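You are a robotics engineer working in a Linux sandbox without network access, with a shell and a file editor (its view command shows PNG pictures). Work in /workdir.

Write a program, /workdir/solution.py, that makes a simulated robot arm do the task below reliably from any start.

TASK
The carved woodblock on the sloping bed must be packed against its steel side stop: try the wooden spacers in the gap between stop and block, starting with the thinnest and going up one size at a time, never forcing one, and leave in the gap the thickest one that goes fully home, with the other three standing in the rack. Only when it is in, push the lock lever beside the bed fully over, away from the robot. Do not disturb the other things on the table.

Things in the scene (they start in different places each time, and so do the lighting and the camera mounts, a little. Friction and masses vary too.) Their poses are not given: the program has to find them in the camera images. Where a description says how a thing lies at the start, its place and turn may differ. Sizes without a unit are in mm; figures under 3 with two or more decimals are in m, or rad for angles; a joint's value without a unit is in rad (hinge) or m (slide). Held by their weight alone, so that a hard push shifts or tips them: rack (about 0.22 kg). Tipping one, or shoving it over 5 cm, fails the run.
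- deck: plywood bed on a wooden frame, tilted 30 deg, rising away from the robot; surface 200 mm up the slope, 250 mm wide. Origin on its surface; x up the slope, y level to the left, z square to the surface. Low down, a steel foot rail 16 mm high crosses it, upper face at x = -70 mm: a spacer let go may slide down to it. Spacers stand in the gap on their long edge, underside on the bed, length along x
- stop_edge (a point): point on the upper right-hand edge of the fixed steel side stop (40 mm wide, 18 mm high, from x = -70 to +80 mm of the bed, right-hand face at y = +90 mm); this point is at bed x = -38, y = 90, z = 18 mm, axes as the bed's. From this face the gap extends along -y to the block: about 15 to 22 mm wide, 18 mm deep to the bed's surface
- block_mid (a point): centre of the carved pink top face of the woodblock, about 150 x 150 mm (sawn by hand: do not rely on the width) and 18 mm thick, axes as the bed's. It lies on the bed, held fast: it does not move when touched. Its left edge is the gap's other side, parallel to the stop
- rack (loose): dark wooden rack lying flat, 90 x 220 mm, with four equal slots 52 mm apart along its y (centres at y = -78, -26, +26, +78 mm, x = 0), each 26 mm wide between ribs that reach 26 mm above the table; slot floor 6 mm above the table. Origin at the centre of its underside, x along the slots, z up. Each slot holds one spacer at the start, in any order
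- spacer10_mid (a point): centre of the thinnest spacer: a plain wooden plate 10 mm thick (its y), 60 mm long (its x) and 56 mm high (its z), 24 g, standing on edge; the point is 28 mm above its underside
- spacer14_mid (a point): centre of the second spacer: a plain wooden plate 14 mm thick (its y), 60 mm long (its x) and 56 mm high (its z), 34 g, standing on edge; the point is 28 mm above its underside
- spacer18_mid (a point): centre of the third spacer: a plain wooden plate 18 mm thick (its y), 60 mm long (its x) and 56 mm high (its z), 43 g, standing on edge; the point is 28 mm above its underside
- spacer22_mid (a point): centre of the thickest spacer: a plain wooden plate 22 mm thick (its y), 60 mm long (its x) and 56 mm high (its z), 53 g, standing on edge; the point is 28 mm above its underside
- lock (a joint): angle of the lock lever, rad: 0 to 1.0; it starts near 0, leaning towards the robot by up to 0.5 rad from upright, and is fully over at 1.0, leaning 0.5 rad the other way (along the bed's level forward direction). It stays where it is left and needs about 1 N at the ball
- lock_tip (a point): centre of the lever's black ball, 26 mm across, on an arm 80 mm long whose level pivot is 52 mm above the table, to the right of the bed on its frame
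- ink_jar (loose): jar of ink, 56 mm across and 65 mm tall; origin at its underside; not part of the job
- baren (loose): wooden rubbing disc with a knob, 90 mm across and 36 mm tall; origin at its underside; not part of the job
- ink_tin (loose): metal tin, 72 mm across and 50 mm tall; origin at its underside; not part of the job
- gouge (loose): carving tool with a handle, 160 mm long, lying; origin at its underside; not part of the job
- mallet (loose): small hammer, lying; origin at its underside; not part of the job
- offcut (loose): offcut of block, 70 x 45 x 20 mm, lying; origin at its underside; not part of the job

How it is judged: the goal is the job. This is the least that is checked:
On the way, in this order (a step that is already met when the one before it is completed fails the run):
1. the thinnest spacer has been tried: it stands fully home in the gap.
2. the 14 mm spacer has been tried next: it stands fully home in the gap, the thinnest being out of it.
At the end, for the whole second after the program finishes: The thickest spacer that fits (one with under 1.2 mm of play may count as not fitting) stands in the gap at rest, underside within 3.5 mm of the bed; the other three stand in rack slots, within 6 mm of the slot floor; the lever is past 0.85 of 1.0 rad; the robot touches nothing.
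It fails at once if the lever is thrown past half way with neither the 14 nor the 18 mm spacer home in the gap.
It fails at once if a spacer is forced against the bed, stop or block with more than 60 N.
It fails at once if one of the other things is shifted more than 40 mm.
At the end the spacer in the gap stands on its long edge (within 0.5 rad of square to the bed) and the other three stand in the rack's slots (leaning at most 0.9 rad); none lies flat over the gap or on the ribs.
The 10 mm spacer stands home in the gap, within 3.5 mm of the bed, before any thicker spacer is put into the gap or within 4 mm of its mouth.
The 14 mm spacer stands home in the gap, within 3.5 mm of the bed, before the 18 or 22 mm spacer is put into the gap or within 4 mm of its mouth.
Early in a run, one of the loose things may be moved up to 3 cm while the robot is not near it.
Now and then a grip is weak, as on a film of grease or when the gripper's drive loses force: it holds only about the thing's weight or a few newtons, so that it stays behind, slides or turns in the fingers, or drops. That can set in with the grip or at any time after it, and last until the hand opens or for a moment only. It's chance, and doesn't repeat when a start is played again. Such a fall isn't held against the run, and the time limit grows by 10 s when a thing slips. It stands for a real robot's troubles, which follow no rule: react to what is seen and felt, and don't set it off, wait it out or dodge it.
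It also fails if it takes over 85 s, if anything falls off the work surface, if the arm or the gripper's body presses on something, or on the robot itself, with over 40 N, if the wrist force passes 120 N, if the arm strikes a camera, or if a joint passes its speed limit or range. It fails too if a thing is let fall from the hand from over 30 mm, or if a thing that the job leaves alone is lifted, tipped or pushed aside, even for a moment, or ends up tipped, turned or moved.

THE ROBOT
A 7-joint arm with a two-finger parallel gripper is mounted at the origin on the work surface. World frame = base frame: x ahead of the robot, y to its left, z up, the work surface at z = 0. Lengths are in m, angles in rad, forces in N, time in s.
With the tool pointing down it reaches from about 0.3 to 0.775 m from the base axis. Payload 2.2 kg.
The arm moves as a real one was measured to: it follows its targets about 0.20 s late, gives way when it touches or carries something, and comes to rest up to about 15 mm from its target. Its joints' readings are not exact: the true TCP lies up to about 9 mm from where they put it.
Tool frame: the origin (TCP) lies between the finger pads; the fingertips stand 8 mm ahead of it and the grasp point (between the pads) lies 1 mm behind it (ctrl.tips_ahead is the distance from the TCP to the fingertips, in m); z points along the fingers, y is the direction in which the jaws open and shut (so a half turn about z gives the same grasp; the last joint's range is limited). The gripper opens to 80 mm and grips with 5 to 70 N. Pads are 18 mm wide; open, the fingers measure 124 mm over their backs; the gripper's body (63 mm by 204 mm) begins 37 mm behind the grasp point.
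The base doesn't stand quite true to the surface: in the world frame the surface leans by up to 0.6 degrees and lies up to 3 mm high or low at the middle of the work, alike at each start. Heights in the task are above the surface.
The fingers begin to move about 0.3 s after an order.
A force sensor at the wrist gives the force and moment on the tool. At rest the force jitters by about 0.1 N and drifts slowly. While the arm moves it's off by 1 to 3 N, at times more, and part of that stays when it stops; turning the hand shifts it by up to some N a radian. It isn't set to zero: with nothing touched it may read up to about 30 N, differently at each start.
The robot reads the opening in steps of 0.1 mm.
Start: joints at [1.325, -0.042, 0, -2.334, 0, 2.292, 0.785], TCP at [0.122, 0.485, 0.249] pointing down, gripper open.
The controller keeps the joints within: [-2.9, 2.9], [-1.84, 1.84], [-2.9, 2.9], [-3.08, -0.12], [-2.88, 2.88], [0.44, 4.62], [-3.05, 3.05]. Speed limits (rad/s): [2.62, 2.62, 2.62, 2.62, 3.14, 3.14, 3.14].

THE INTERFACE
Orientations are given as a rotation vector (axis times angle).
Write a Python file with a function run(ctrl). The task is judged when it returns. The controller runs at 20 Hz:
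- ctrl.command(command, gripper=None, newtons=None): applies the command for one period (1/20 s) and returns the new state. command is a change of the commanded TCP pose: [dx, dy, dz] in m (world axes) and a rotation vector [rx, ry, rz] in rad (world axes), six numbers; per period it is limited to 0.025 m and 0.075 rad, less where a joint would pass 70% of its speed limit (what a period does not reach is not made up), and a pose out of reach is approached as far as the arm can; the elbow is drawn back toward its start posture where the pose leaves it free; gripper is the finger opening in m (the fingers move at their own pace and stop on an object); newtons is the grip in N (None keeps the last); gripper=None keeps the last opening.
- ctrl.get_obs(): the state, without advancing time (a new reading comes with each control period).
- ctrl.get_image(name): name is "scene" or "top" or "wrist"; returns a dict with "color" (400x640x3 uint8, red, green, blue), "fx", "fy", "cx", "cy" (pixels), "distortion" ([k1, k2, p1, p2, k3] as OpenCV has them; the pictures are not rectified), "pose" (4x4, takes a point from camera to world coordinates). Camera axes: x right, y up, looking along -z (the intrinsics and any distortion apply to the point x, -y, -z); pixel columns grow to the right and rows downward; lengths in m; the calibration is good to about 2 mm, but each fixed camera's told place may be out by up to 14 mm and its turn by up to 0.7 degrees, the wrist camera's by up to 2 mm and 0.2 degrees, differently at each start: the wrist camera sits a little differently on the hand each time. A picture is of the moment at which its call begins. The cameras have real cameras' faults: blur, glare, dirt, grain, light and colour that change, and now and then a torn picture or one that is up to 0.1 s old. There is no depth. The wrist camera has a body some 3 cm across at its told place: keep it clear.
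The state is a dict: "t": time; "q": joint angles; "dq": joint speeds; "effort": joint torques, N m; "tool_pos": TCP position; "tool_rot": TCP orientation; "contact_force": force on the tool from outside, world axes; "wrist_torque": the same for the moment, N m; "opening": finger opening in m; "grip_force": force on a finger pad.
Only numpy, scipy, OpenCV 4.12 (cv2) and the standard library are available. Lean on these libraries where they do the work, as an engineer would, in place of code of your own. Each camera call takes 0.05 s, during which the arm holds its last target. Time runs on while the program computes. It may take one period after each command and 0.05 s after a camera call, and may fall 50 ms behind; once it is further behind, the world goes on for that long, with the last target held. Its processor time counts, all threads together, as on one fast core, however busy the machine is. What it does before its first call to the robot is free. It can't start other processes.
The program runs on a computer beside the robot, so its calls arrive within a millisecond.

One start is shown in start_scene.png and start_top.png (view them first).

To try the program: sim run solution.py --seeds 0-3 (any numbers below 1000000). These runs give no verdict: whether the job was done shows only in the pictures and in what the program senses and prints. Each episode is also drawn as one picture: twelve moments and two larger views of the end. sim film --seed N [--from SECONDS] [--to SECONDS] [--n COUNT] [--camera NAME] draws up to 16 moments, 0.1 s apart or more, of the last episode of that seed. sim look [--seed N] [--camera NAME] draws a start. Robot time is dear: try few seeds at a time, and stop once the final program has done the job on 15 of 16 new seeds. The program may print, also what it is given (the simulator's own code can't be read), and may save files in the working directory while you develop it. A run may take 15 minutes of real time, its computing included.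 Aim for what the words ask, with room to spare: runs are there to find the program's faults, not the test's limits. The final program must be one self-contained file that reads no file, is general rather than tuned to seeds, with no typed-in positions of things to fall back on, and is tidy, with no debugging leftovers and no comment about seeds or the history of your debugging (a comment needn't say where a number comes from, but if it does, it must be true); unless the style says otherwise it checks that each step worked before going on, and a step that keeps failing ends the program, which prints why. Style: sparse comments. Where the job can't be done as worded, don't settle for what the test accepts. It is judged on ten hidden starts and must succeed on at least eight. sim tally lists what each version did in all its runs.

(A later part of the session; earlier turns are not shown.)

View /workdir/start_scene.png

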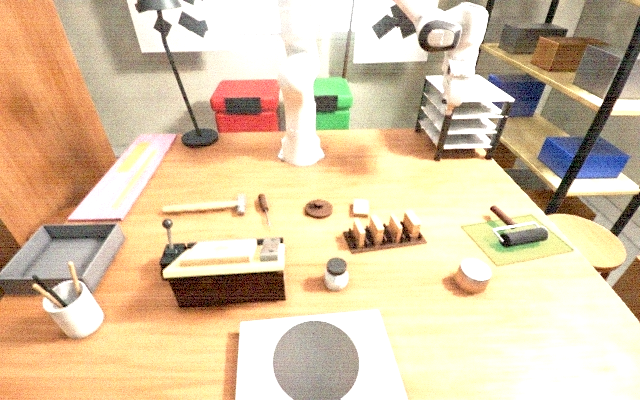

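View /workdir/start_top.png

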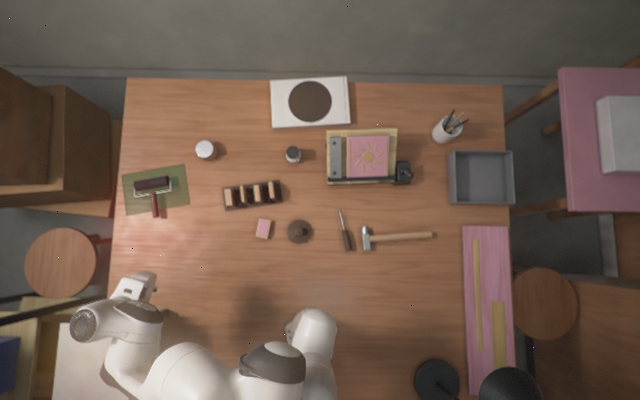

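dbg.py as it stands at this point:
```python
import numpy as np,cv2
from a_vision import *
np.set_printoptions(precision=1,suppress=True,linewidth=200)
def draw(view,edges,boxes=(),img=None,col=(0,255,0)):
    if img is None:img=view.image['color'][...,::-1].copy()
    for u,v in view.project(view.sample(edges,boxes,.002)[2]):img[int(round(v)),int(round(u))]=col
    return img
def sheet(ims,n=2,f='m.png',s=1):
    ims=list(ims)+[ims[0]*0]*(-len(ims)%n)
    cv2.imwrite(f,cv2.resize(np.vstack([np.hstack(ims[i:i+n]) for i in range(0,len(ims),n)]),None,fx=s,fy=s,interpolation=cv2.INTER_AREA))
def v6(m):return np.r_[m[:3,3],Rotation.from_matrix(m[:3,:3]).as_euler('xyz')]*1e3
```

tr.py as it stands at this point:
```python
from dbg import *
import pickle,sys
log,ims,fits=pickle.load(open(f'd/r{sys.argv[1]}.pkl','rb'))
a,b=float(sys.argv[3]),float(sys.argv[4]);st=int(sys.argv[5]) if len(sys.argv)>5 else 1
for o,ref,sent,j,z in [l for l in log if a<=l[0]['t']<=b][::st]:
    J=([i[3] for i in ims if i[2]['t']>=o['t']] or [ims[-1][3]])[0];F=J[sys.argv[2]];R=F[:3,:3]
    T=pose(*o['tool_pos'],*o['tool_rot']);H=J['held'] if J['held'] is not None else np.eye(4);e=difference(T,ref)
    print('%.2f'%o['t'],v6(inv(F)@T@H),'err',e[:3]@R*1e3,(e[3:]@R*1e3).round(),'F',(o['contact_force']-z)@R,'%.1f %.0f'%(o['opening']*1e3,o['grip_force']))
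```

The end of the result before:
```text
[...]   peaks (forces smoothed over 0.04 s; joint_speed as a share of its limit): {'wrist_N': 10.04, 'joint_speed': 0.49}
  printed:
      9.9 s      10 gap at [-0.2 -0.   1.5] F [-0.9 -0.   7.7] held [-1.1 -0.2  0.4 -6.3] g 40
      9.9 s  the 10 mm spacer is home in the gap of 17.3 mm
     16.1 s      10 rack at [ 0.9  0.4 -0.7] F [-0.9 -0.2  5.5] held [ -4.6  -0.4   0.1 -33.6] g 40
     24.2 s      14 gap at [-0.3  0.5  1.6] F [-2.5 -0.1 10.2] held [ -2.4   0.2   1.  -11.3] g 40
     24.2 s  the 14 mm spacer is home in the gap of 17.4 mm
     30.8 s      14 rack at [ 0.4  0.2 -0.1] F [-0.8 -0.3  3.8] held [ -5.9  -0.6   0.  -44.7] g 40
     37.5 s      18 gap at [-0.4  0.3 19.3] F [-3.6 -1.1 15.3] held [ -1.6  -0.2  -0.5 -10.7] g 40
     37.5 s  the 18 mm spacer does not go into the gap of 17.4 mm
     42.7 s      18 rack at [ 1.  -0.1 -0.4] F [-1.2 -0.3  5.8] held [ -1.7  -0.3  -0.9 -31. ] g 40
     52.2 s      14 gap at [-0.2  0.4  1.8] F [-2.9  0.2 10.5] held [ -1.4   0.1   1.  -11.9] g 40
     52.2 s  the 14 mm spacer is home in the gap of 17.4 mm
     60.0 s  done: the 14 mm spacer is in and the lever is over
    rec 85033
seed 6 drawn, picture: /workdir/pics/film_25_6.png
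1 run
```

```bash
cd /workdir; cat > cl.py <<'E'
from dbg import *
import pickle,glob,sys
for f in [f'd/r{a}.pkl' for a in sys.argv[1:]] or sorted(glob.glob('d/r*.pkl')):
    log,ims,fits=pickle.load(open(f,'rb'));R=ims[-1][3]['rack'];B=ims[-1][3]['bed']
    t=np.array([l[0]['t'] for l in log]);P=np.array([l[0]['tool_pos'] for l in log]);E=P-np.array([l[1][:3,3] for l in log]);g=np.array([l[0]['grip_force'] for l in log])>1
    F=np.array([l[0]['contact_force'] for l in log]);F=norm(F-np.median(F,0),axis=1)
    r,b=apply(inv(R),P),apply(inv(B),P);v=abs(np.gradient(r[:,1],t));m=g&(v>.06)&(abs(r[:,1])<.1);n=g&(v>.06)&(b[:,1]<.145)&(b[:,1]>0);k=norm(E,axis=1).argmax();fast=norm(np.gradient(P,t,axis=0),axis=1)>.07
    i=np.where(m)[0][r[m,2].argmin()]
    print(f,'r=%.2f'%norm(R[:2,3]),'max err',E[k]*1e3,'%.1f'%t[k],'min ez %.1f at %.1f'%(E[:,2].min()*1e3,t[E[:,2].argmin()]),'rack clr %.0f at %.1f'%((r[i,2]-.102)*1e3,t[i]),'bed clr %.0f'%((b[n,2].min()-.058)*1e3),'Ffast %.1f at %.1f'%(F[fast].max(),t[fast][F[fast].argmax()]),'Fmax %.0f'%F.max(),'rack shift',(R-ims[2][3]['rack'])[:2,3]*1e3)
E
python3 cl.py; python3 tr.py 85033 rack 25.3 29.5 2; python3 -c "
import cv2,numpy as np
a=cv2.imread('pics/part_1_6.png');cv2.imwrite('m.png',cv2.resize(np.vstack([a[y+55:y+125,x+60:x+200] for x,y in [(0,225),(900,450),(0,675),(300,675)]]),None,fx=4,fy=4,interpolation=cv2.INTER_CUBIC))"; sim film --seed 8 --from 32 --to 50 --n 16 --camera wrist;cp pics/$(ls -t pics | head -1) m2.png
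```

View /workdir/m2.png

```text
d/r02745.pkl r=0.59 max err [-33.1 -59.8  13.4] 28.5 min ez -5.1 at 51.4 rack clr 9 at 59.8 bed clr 23 Ffast 6.8 at 22.7 Fmax 11 rack shift [-0.8 -3.3]
d/r07537.pkl r=0.53 max err [ 13.1 -13.2  -0.7] 5.6 min ez -7.3 at 20.5 rack clr 17 at 14.3 bed clr 32 Ffast 4.4 at 14.2 Fmax 19 rack shift [ 1.  -2.1]
d/r11956.pkl r=0.52 max err [ 6.1 -0.8 -7.2] 35.6 min ez -7.2 at 35.6 rack clr 7 at 31.6 bed clr 40 Ffast 5.4 at 24.7 Fmax 26 rack shift [-1.4 -3. ]
d/r22325.pkl r=0.56 max err [ 2.  -6.9 -0.7] 19.0 min ez -3.6 at 39.5 rack clr 7 at 30.7 bed clr 19 Ffast 4.8 at 34.8 Fmax 21 rack shift [-0.6 -2.7]
d/r34511.pkl r=0.57 max err [ 5.6 -1.6 -4.6] 45.2 min ez -4.6 at 45.2 rack clr 8 at 31.6 bed clr 29 Ffast 4.8 at 5.1 Fmax 16 rack shift [-2.  -1.2]
d/r49344.pkl r=0.60 max err [ 6.7 -4.7 -1.6] 6.8 min ez -4.5 at 17.8 rack clr 8 at 43.0 bed clr 34 Ffast 5.2 at 1.0 Fmax 10 rack shift [-1.3 -1.9]
d/r56409.pkl r=0.55 max err [ 4.4 -7.1  0.7] 5.5 min ez -3.3 at 43.4 rack clr 9 at 18.5 bed clr 30 Ffast 5.3 at 18.8 Fmax 14 rack shift [-0.6 -1. ]
d/r66638.pkl r=0.54 max err [ 3.2 -1.7  9.3] 30.5 min ez -5.3 at 54.3 rack clr -12 at 28.5 bed clr 38 Ffast 5.7 at 30.9 Fmax 20 rack shift [ 0.6 -5.9]
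d/r74050.pkl r=0.55 max err [ 5.5 -4.8 -1.6] 5.3 min ez -3.8 at 44.5 rack clr 5 at 44.2 bed clr 30 Ffast 5.7 at 36.8 Fmax 18 rack shift [-2.3 -4.9]
d/r85033.pkl r=0.66 max err [ 7.2 11.2 -3.1] 48.2 min ez -4.3 at 44.2 rack clr 4 at 19.8 bed clr 34 Ffast 5.3 at 1.6 Fmax 15 rack shift [ 1.2 -0.8]
d/r90913.pkl r=0.51 max err [ 12.9 -11.6  -0.8] 5.6 min ez -7.8 at 64.2 rack clr 11 at 57.8 bed clr 43 Ffast 4.8 at 70.8 Fmax 35 rack shift [-1.  -1.4]
25.30 [   2.6 -276.1   63.1   -1.1 -519.8   29.6] err [ 0.1  0.1 -0.1] [ 1. -0.  0.] F [-0.1 -0.3  2.2] 13.8 40
25.40 [   2.6 -276.1   63.1   -1.2 -519.9   29.6] err [ 0.2  0.1 -0.1] [ 1. -0.  0.] F [ 0.4 -0.2  0.5] 13.8 40
25.50 [   2.2 -276.    64.8   -0.8 -521.3   29.4] err [ 1.2  0.2 -1. ] [ 1. -2.  0.] F [ 0.9 -0.4 -0.4] 13.8 40
25.60 [  -0.9 -276.    71.9   -3.3 -521.7   31.7] err [ 2.7  0.3 -2.1] [-1. -2.  1.] F [ 0.6 -1.5 -1.1] 13.8 40
25.70 [  -7.5 -275.9   85.4   -2.8 -520.4   30.3] err [ 3.9  0.6 -2.1] [-1. -1.  0.] F [-0.1 -0.4  0.3] 13.8 40
25.80 [ -16.5 -274.2  101.7   -0.5 -516.3   32.3] err [ 3.5  0.7 -1. ] [1. 0. 4.] F [ 1.2 -0.1  1.2] 13.8 40
25.90 [ -25.1 -267.8  114.9   -2.4 -503.5   33. ] err [1.2 0.8 0.2] [-1.  1.  4.] F [-1.1 -2.1  2.1] 13.8 40
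26.00 [ -29.5 -253.   121.2    4.1 -478.3   29.3] err [-1.1  1.8  1.2] [5. 1. 5.] F [-0.2 -2.2  1.6] 13.8 40
26.10 [ -28.9 -232.2  121.6    4.4 -440.2   30.4] err [-2.4  1.7  2.1] [4. 0. 8.] F [-1.4 -2.4  0.2] 13.8 40
26.20 [ -25.1 -207.1  119.8    4.2 -392.3   24.6] err [-2.2  0.6  2.8] [ 4. -1.  5.] F [ 0.6 -0.1  1.2] 13.8 40
26.30 [ -20.  -179.8  117.4    2.1 -344.5   24.7] err [-1.1 -0.8  3. ] [ 2. -6.  7.] F [-0.  -0.  -0.4] 13.8 40
26.40 [ -16.7 -152.6  114.3   -2.1 -289.2   18.7] err [-1.6 -2.1  2.6] [-3. -4.  2.] F [-0.5  0.8 -2.4] 13.8 40
26.50 [ -12.1 -123.7  112.1    0.4 -238.7   16. ] err [-1.  -2.2  2.8] [-1. -7.  3.] F [-0.3  0.2 -0.6] 13.8 40
26.60 [  -8.5  -95.6  110.1   -0.9 -183.6   11.5] err [-1.1 -2.9  3.2] [-2. -6.  1.] F [ 0.2 -1.5  0.4] 13.8 40
26.70 [  -4.2  -66.7  108.4   -0.7 -131.8    6.2] err [-0.7 -2.7  3.6] [-2. -7. -1.] F [0.  0.9 0.8] 13.8 40
26.80 [ -0.6 -39.9 106.3   0.  -83.3   6.2] err [-0.4 -2.   3.5] [-1. -7.  2.] F [0.7 1.  0.9] 13.8 40
26.90 [  2.1 -19.7 103.4  -2.  -42.7  -1.5] err [-0.3 -2.2  2.1] [-2. -4. -4.] F [ 0.8  0.5 -0.8] 13.8 40
27.00 [  4.6  -6.5 100.4  -0.1 -18.    1.9] err [ 0.5 -2.2 -0.1] [-0. -4.  1.] F [ 0.8  1.1 -1.3] 13.8 40
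27.10 [ 5.2 -0.2 98.4 -2.1 -2.2 -3.6] err [ 0.4 -2.2 -1.7] [-2.  1. -4.] F [ 0.   1.2 -0.6] 13.8 40
27.20 [ 5.9  1.5 98.  -2.2 -1.3 -3.2] err [ 0.9 -1.9 -2. ] [-2. -1. -3.] F [ 0.3 -0.7 -0.4] 13.8 40
27.30 [ 5.   2.5 98.6 -1.7  1.1 -1.4] err [ 0.1 -0.9 -1.4] [-2.  1. -1.] F [-0.  -0.4  0.3] 13.8 40
27.40 [ 5.1  3.3 99.1 -1.1  0.4 -0.4] err [ 0.1 -0.1 -0.9] [-1.  0. -0.] F [ 0.1 -0.1 -0. ] 13.8 40
27.50 [ 5.   3.5 99.2 -1.1  0.3 -0.2] err [ 0.  -0.  -0.8] [-1.  0. -0.] F [ 0.2 -0.4 -0.2] 13.8 40
27.82 [  4.5   3.  100.9  -0.9 -29.8  -2. ] err [0.3 0.1 0.2] [-1. -1. -0.] F [-0.1 -0.2 -0.1] 13.8 40
27.92 [  4.3   3.4 100.9  -0.6 -29.6  -1.6] err [ 0.1 -0.1  0.4] [-0. -1.  0.] F [ 0.3 -1.1 -0.3] 13.8 40
28.02 [  2.7   7.4 100.3  -0.6 -26.4  -0.4] err [-1.1 -0.3  0.8] [-0.  0.  1.] F [ 0.8 -1.4 -0. ] 13.8 40
28.12 [  1.7  17.1  98.7  -2.6 -23.7   1. ] err [-1.7 -0.   1.7] [-2. -1.  2.] F [-1.1  0.2  0.4] 13.8 40
28.22 [  0.9  31.7  95.6  -2.5 -19.2   2. ] err [-1.8  0.3  2.5] [-2. -1.  3.] F [ 1.2 -0.1 -0.1] 13.8 40
28.32 [  0.4  47.5  91.5  -3.3 -13.1   1.8] err [-1.3 -0.2  2.6] [-3. -2.  2.] F [ 1.7 -0.9  0.1] 13.8 40
28.42 [ 0.8 61.7 86.8 -2.6 -8.9  0.4] err [-0.2 -0.7  1.8] [-2. -3.  1.] F [0.5 0.9 0.8] 13.8 40
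28.52 [ 0.6 71.4 82.7 -1.2 -3.4  0.2] err [ 0.3 -1.1  0.4] [-1. -1.  0.] F [-0.2  0.2  0.4] 13.8 40
28.62 [ 0.4 75.1 77.4 -3.5  0.1 -2. ] err [ 0.4 -2.  -0.8] [-3.  0. -2.] F [ 0.8  0.2 -0.3] 13.8 40
28.72 [-0.3 75.5 68.5 -4.   2.9 -2.3] err [-0.2 -2.4 -1.1] [-4.  3. -2.] F [-0.6  0.2 -1.3] 13.8 40
28.82 [-0.  76.4 57.1 -1.6  1.2 -2.1] err [ 0.  -1.6 -0.5] [-2.  1. -2.] F [0.7 0.  0. ] 13.8 40
28.92 [-0.3 76.9 46.9 -2.1  0.  -0.9] err [-0.3 -1.   0.1] [-2.  0. -1.] F [-0.7  0.7 -2. ] 13.8 40
29.02 [ 0.3 77.5 42.  -2.4 -2.9  0. ] err [ 0.2 -0.4  0.9] [-2. -3.  0.] F [-0.3 -0.2 -1.2] 13.8 40
29.12 [ 0.9 78.  41.4 -1.4 -4.8 -0.3] err [0.7 0.  1.4] [-1. -5. -0.] F [-0.2 -0.4 -0.1] 13.8 40
29.22 [ 0.7 77.9 41.  -1.6 -4.3 -0.3] err [ 0.6 -0.   1. ] [-2. -4. -0.] F [ 0.2 -0.5 -0.2] 13.8 40
29.32 [ 0.2 77.6 40.1 -2.5 -2.3  0. ] err [ 0.1 -0.3  0.1] [-2. -2.  0.] F [-0.1  0.  -0.4] 13.8 40
29.42 [-0.2 77.5 39.8 -2.9 -1.   0.7] err [-0.2 -0.4 -0.2] [-3. -1.  1.] F [-0.1  0.2  0.3] 13.8 40
picture: /workdir/pics/part_2_8.png
```

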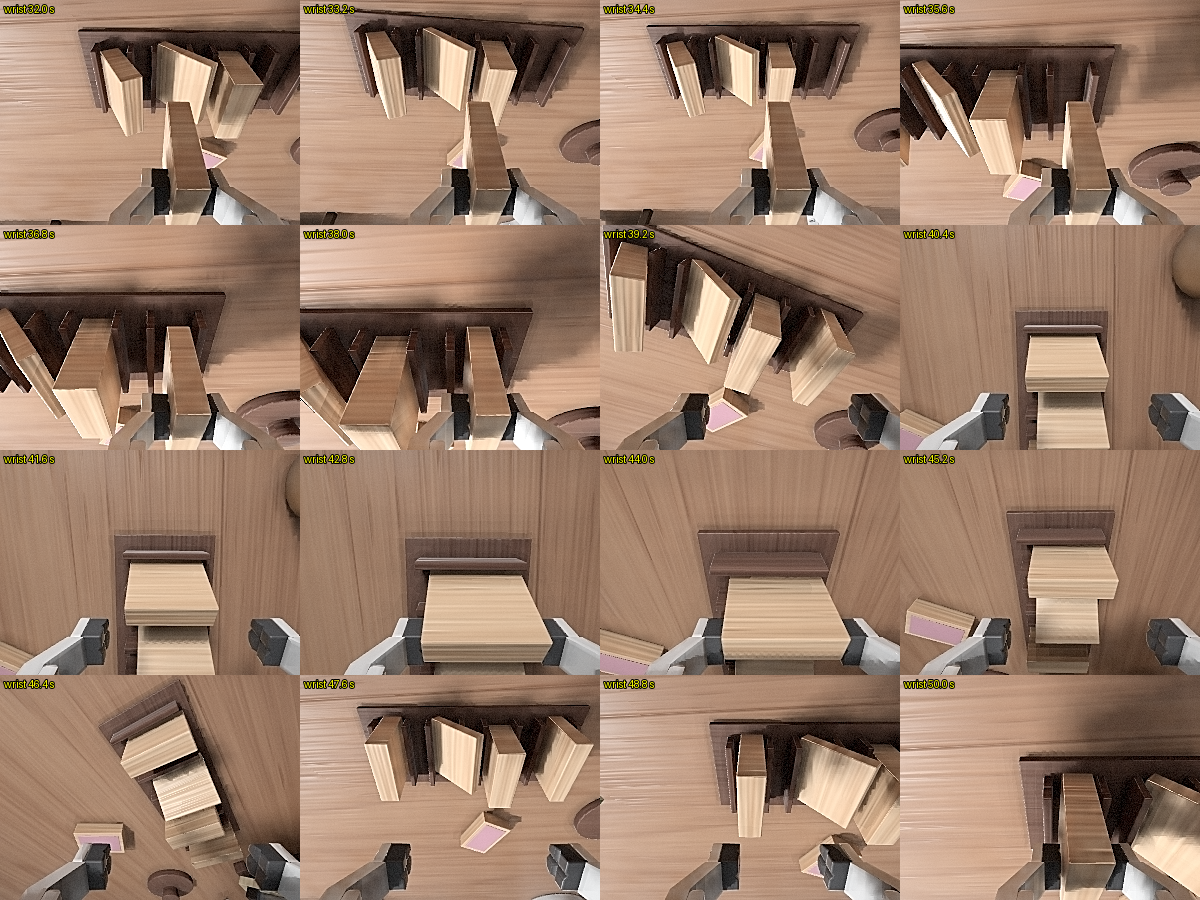

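View /workdir/m.png

```bash
cd /workdir; python3 -c "
from dbg import *
import pickle
for f,a,b in [('02745',27.3,29.6),('85033',18.6,21)]:
  log=pickle.load(open(f'd/r{f}.pkl','rb'))[0]
  for l in [l for l in log if a<l[0]['t']<b][::2]:o=l[0];print('%.2f'%o['t'],o['tool_pos']*1e3,(o['tool_pos']-l[1][:3,3])*1e3,(o['q']*100).round(),o['dq'],o['contact_force'])
"
```

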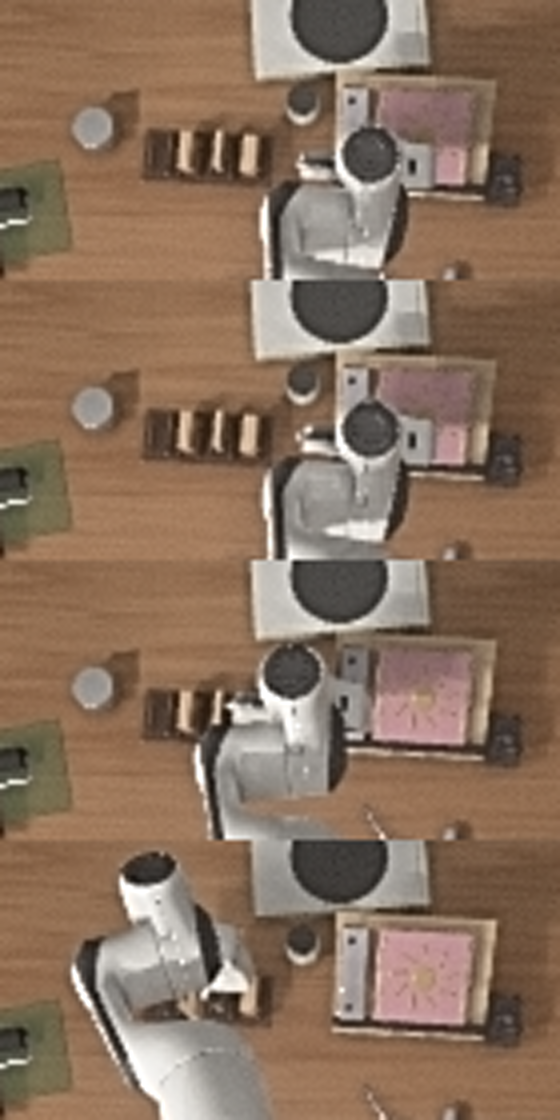

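```text
27.32 [477.5 -68.4 109. ] [ 0.  -0.3  0.3] [ -34.   21.   28. -262.   57.  316.    3.] [-0.   0.   0.  -0.  -0.1  0.   0.1] [-6.  -3.9 -7.1]
27.42 [477.5 -68.4 108.9] [ 0.1 -0.3  0.2] [ -35.   21.   28. -262.   56.  316.    4.] [-0.1  0.   0.1 -0.  -0.1  0.   0.1] [-7.  -4.3 -5.4]
27.52 [477.3 -68.4 109.6] [ 0.7 -0.3 -0.5] [ -36.   21.   30. -262.   55.  316.    4.] [-0.2 -0.1  0.2 -0.1  0.  -0.   0. ] [-5.7 -4.  -8.4]
27.62 [474.4 -69.4 116.2] [ 3.  -0.8 -2.6] [ -38.   18.   31. -264.   55.  314.    4.] [-0.1 -0.5  0.  -0.2 -0.1 -0.3  0.1] [-4.9 -4.5 -9.4]
27.72 [467.4 -70.9 131.9] [ 5.7 -1.5 -3.6] [ -39.   11.   31. -266.   54.  310.    5.] [-0.1 -0.8 -0.  -0.3 -0.1 -0.6  0.2] [-6.9 -3.6 -9. ]
27.82 [458.7 -67.2 152.2] [ 6.5  0.8 -1. ] [ -39.    2.   31. -270.   51.  303.    9.] [ 0.  -0.9  0.1 -0.3 -0.4 -0.6  0.6] [-7.2 -5.5 -7. ]
27.92 [453.  -55.  166.9] [3.3 4.5 3.1] [ -39.   -4.   33. -272.   45.  298.   17.] [-0.  -0.5  0.2 -0.1 -0.9 -0.4  1. ] [-8.  -5.2 -7.1]
28.02 [452.5 -38.1 170.8] [-4.1  3.1  5.9] [ -39.   -6.   35. -272.   34.  294.   29.] [-0.   0.   0.2  0.1 -1.2 -0.3  1.3] [-7.2 -3.5 -8.1]
28.12 [456.  -21.8 167.8] [-14.   -8.2   6.5] [ -39.   -5.   37. -270.   22.  291.   42.] [ 0.   0.3  0.2  0.3 -1.2 -0.4  1.3] [-8.3 -4.8 -8. ]
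28.22 [464.8  -6.1 164. ] [-22.  -27.2   7.3] [ -38.   -1.   38. -266.   10.  286.   55.] [ 0.2  0.4 -0.   0.6 -1.  -0.6  1.1] [-7.8 -4.5 -7.8]
28.32 [477.4  13.1 160.8] [-27.6 -45.3   9. ] [ -35.    3.   38. -259.    2.  279.   65.] [ 0.4  0.5 -0.   0.8 -0.8 -0.8  1. ] [-4.9 -5.3 -8.9]
28.42 [491.6  38.8 157.9] [-31.6 -57.1  11.1] [ -31.    9.   38. -250.   -5.  270.   75.] [ 0.6  0.6 -0.   1.  -0.6 -1.   0.9] [-5.8 -5.6 -6.6]
28.52 [507.2  71.4 155.7] [-33.1 -59.8  13.4] [ -24.   16.   37. -239.  -10.  259.   83.] [ 0.7  0.8 -0.   1.3 -0.4 -1.3  0.8] [-6.4 -7.9 -7.9]
28.62 [523.8 109.6 153.5] [-30.4 -50.3  15. ] [ -17.   25.   37. -225.  -13.  245.   91.] [ 0.7  1.  -0.   1.5 -0.3 -1.5  0.7] [-5.1 -4.7 -7.9]
28.72 [535.1 147.3 146. ] [-28.7 -32.3  10.1] [  -9.   36.   37. -210.  -15.  230.   97.] [ 0.7  1.1 -0.   1.5 -0.2 -1.4  0.5] [-5.2 -2.5 -8.8]
28.82 [552.2 179.1 138. ] [-16.6 -10.8   3.4] [  -3.   46.   36. -195.  -17.  221.  101.] [ 0.5  0.8 -0.2  1.2 -0.1 -0.4  0.3] [-5.6 -2.1 -7.6]
28.92 [565.8 191.9 133.6] [-4.6 -1.2 -0.5] [   0.   51.   34. -188.  -17.  218.  102.] [ 0.1  0.3 -0.   0.3  0.  -0.3  0. ] [-4.  -2.5 -8.6]
29.02 [564.  188.1 131.3] [-6.5 -5.1 -2.8] [   0.   52.   34. -187.  -17.  216.  102.] [-0.  -0.  -0.1  0.  -0.   0.  -0. ] [-6.7 -4.5 -8. ]
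29.12 [567.8 186.6 133.2] [-2.7 -6.6 -0.9] [   1.   52.   33. -187.  -17.  216.  102.] [ 0.1  0.  -0.1  0.1 -0.   0.  -0. ] [-5.5 -4.9 -7.5]
29.22 [569.  186.6 134.6] [-1.5 -6.6  0.5] [   2.   52.   33. -186.  -17.  216.  102.] [ 0.1 -0.  -0.1  0.   0.  -0.  -0.1] [-5.7 -4.2 -7.6]
29.32 [568.7 187.3 134.2] [-1.7 -6.   0.1] [   2.   52.   32. -186.  -17.  216.  102.] [ 0.1  0.  -0.1  0.   0.1 -0.  -0. ] [-6.3 -4.1 -8.3]
29.47 [569.6 188.1 134.2] [-0.9 -5.2  0.1] [   4.   52.   30. -186.  -16.  216.  101.] [ 0.1 -0.  -0.1  0.   0.  -0.  -0. ] [-5.3 -4.6 -7.7]
29.57 [568.9 188.7 133. ] [-1.3 -4.5  0.3] [   5.   52.   29. -186.  -15.  216.  101.] [ 0.1  0.  -0.1  0.   0.1  0.  -0.1] [-5.6 -4.6 -7. ]
18.65 [615.7 317.8  54. ] [ 0.2  0.3 -0.2] [  37.  100.   10. -120.    8.  189.  126.] [-0.  0.  0.  0.  0. -0.  0.] [-4.8 11.9  1.2]
18.75 [615.4 317.7  53.8] [ 0.   0.3 -0.3] [  37.  100.   10. -120.    8.  189.  126.] [-0.  0. -0.  0.  0.  0. -0.] [-4.8 12.   1.4]
18.85 [615.3 317.7  53.7] [-0.1  0.2 -0.4] [  37.  100.   10. -120.    8.  189.  126.] [-0. -0.  0. -0. -0. -0. -0.] [-5.1 12.   1.5]
18.95 [615.  317.6  53.4] [-0.4  0.1 -0.7] [  37.  100.   10. -120.    8.  189.  126.] [-0. -0.  0. -0. -0.  0. -0.] [-5.1 12.   1.3]
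19.05 [615.  317.6  53.4] [-0.4  0.1 -0.7] [  37.  100.   10. -120.    8.  189.  126.] [ 0. -0. -0.  0. -0. -0. -0.] [-4.9 12.2  1.3]
19.15 [615.  317.6  53.4] [-0.4  0.1 -0.7] [  37.  100.   10. -120.    8.  189.  126.] [-0. -0. -0.  0. -0.  0. -0.] [-5.1 12.   1. ]
19.25 [615.  317.6  53.4] [-0.4  0.1 -0.7] [  37.  100.   10. -120.    8.  189.  126.] [-0.  0. -0.  0. -0. -0.  0.] [-4.8 12.1  0.9]
19.35 [615.2 317.6  53.7] [-0.2  0.1 -1.2] [  37.  100.   10. -120.    8.  189.  126.] [ 0. -0. -0. -0. -0. -0. -0.] [-4.8 11.8  0.2]
19.45 [615.9 317.6  57.9] [ 0.6  0.2 -1.9] [  37.   99.   10. -120.    8.  189.  126.] [ 0.  -0.1 -0.   0.  -0.  -0.1  0. ] [-4.6 11.3  0.1]
19.55 [616.8 318.   69.3] [ 1.6  0.5 -1.8] [  37.   97.   10. -120.    8.  187.  126.] [-0.  -0.2  0.  -0.   0.  -0.2  0. ] [-4.3 11.2 -0. ]
19.65 [617.2 318.8  86.7] [ 2.1  1.3 -1.1] [  37.   94.   10. -121.    9.  185.  126.] [-0.  -0.3  0.  -0.1  0.  -0.2  0. ] [-4.3 13.3  1.4]
19.75 [616.5 317.6 105.5] [ 1.9  1.8 -1.1] [  37.   91.   10. -122.    9.  183.  126.] [-0.  -0.4 -0.  -0.2  0.  -0.2  0. ] [-4.3 12.9  1.1]
19.85 [615.2 310.6 121.2] [ 2.1  1.4 -2.2] [  36.   86.    9. -126.    9.  183.  126.] [-0.1 -0.5 -0.1 -0.5  0.   0.1 -0.1] [-3.5 14.   0.1]
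19.95 [613.3 295.9 131.6] [ 2.9  0.2 -3.5] [  35.   81.    8. -132.    9.  185.  124.] [-0.1 -0.6 -0.1 -0.8 -0.   0.4 -0.2] [-3.8 14.   1. ]
20.05 [610.6 276.8 137.3] [ 4.2  1.5 -3.9] [  34.   75.    7. -141.    9.  190.  122.] [-0.1 -0.6 -0.1 -1.  -0.   0.6 -0.2] [-3.8 14.2  2.4]
20.15 [606.7 254.2 140.5] [ 5.4  4.6 -3.6] [  32.   68.    6. -152.    8.  196.  120.] [-0.2 -0.7 -0.1 -1.1 -0.1  0.7 -0.3] [-4.3 13.4  2.3]
20.25 [602.3 228.3 143.5] [ 6.5  6.4 -3. ] [  31.   62.    4. -163.    7.  204.  116.] [-0.2 -0.7 -0.2 -1.1 -0.1  0.8 -0.3] [-4.5 12.4  0.9]
20.35 [597.1 198.2 146.8] [ 6.8  4.3 -2.1] [  29.   54.    2. -175.    6.  213.  113.] [-0.2 -0.7 -0.2 -1.2 -0.1  0.8 -0.4] [-5.4 13.2  0.1]
20.45 [590.  165.8 150. ] [ 5.1 -0.3 -1.3] [  26.   48.    1. -186.    5.  220.  109.] [-0.3 -0.6 -0.2 -1.  -0.1  0.7 -0.4] [-3.7 13.3  2.5]
20.55 [583.3 135.8 153.1] [ 3.9 -2.4 -0.7] [  23.   42.   -1. -195.    4.  228.  105.] [-0.2 -0.5 -0.2 -0.9 -0.1  0.7 -0.3] [-5.  11.6  3.2]
20.65 [576.6 108.7 155.4] [ 2.7 -1.6 -0.7] [  21.   37.   -3. -203.    3.  235.  102.] [-0.2 -0.5 -0.1 -0.8 -0.   0.6 -0.4] [-5.3 12.7  0.5]
20.75 [570.1  82.  157.5] [ 1.7 -0.5 -1.1] [  18.   32.   -4. -211.    2.  241.   97.] [-0.3 -0.4 -0.2 -0.7 -0.1  0.7 -0.4] [-5.6 12.   2.3]
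20.85 [564.9  52.9 160. ] [ 2.  -1.6 -1.1] [  16.   28.   -6. -217.    1.  248.   94.] [-0.3 -0.4 -0.2 -0.6 -0.1  0.6 -0.5] [-5.8 11.4  2.8]
20.95 [558.5  26.  162.2] [ 1.  -1.  -1.3] [  12.   25.   -7. -223.    1.  253.   88.] [-0.4 -0.3 -0.1 -0.5 -0.   0.6 -0.5] [-4.1 13.   1.8]
```

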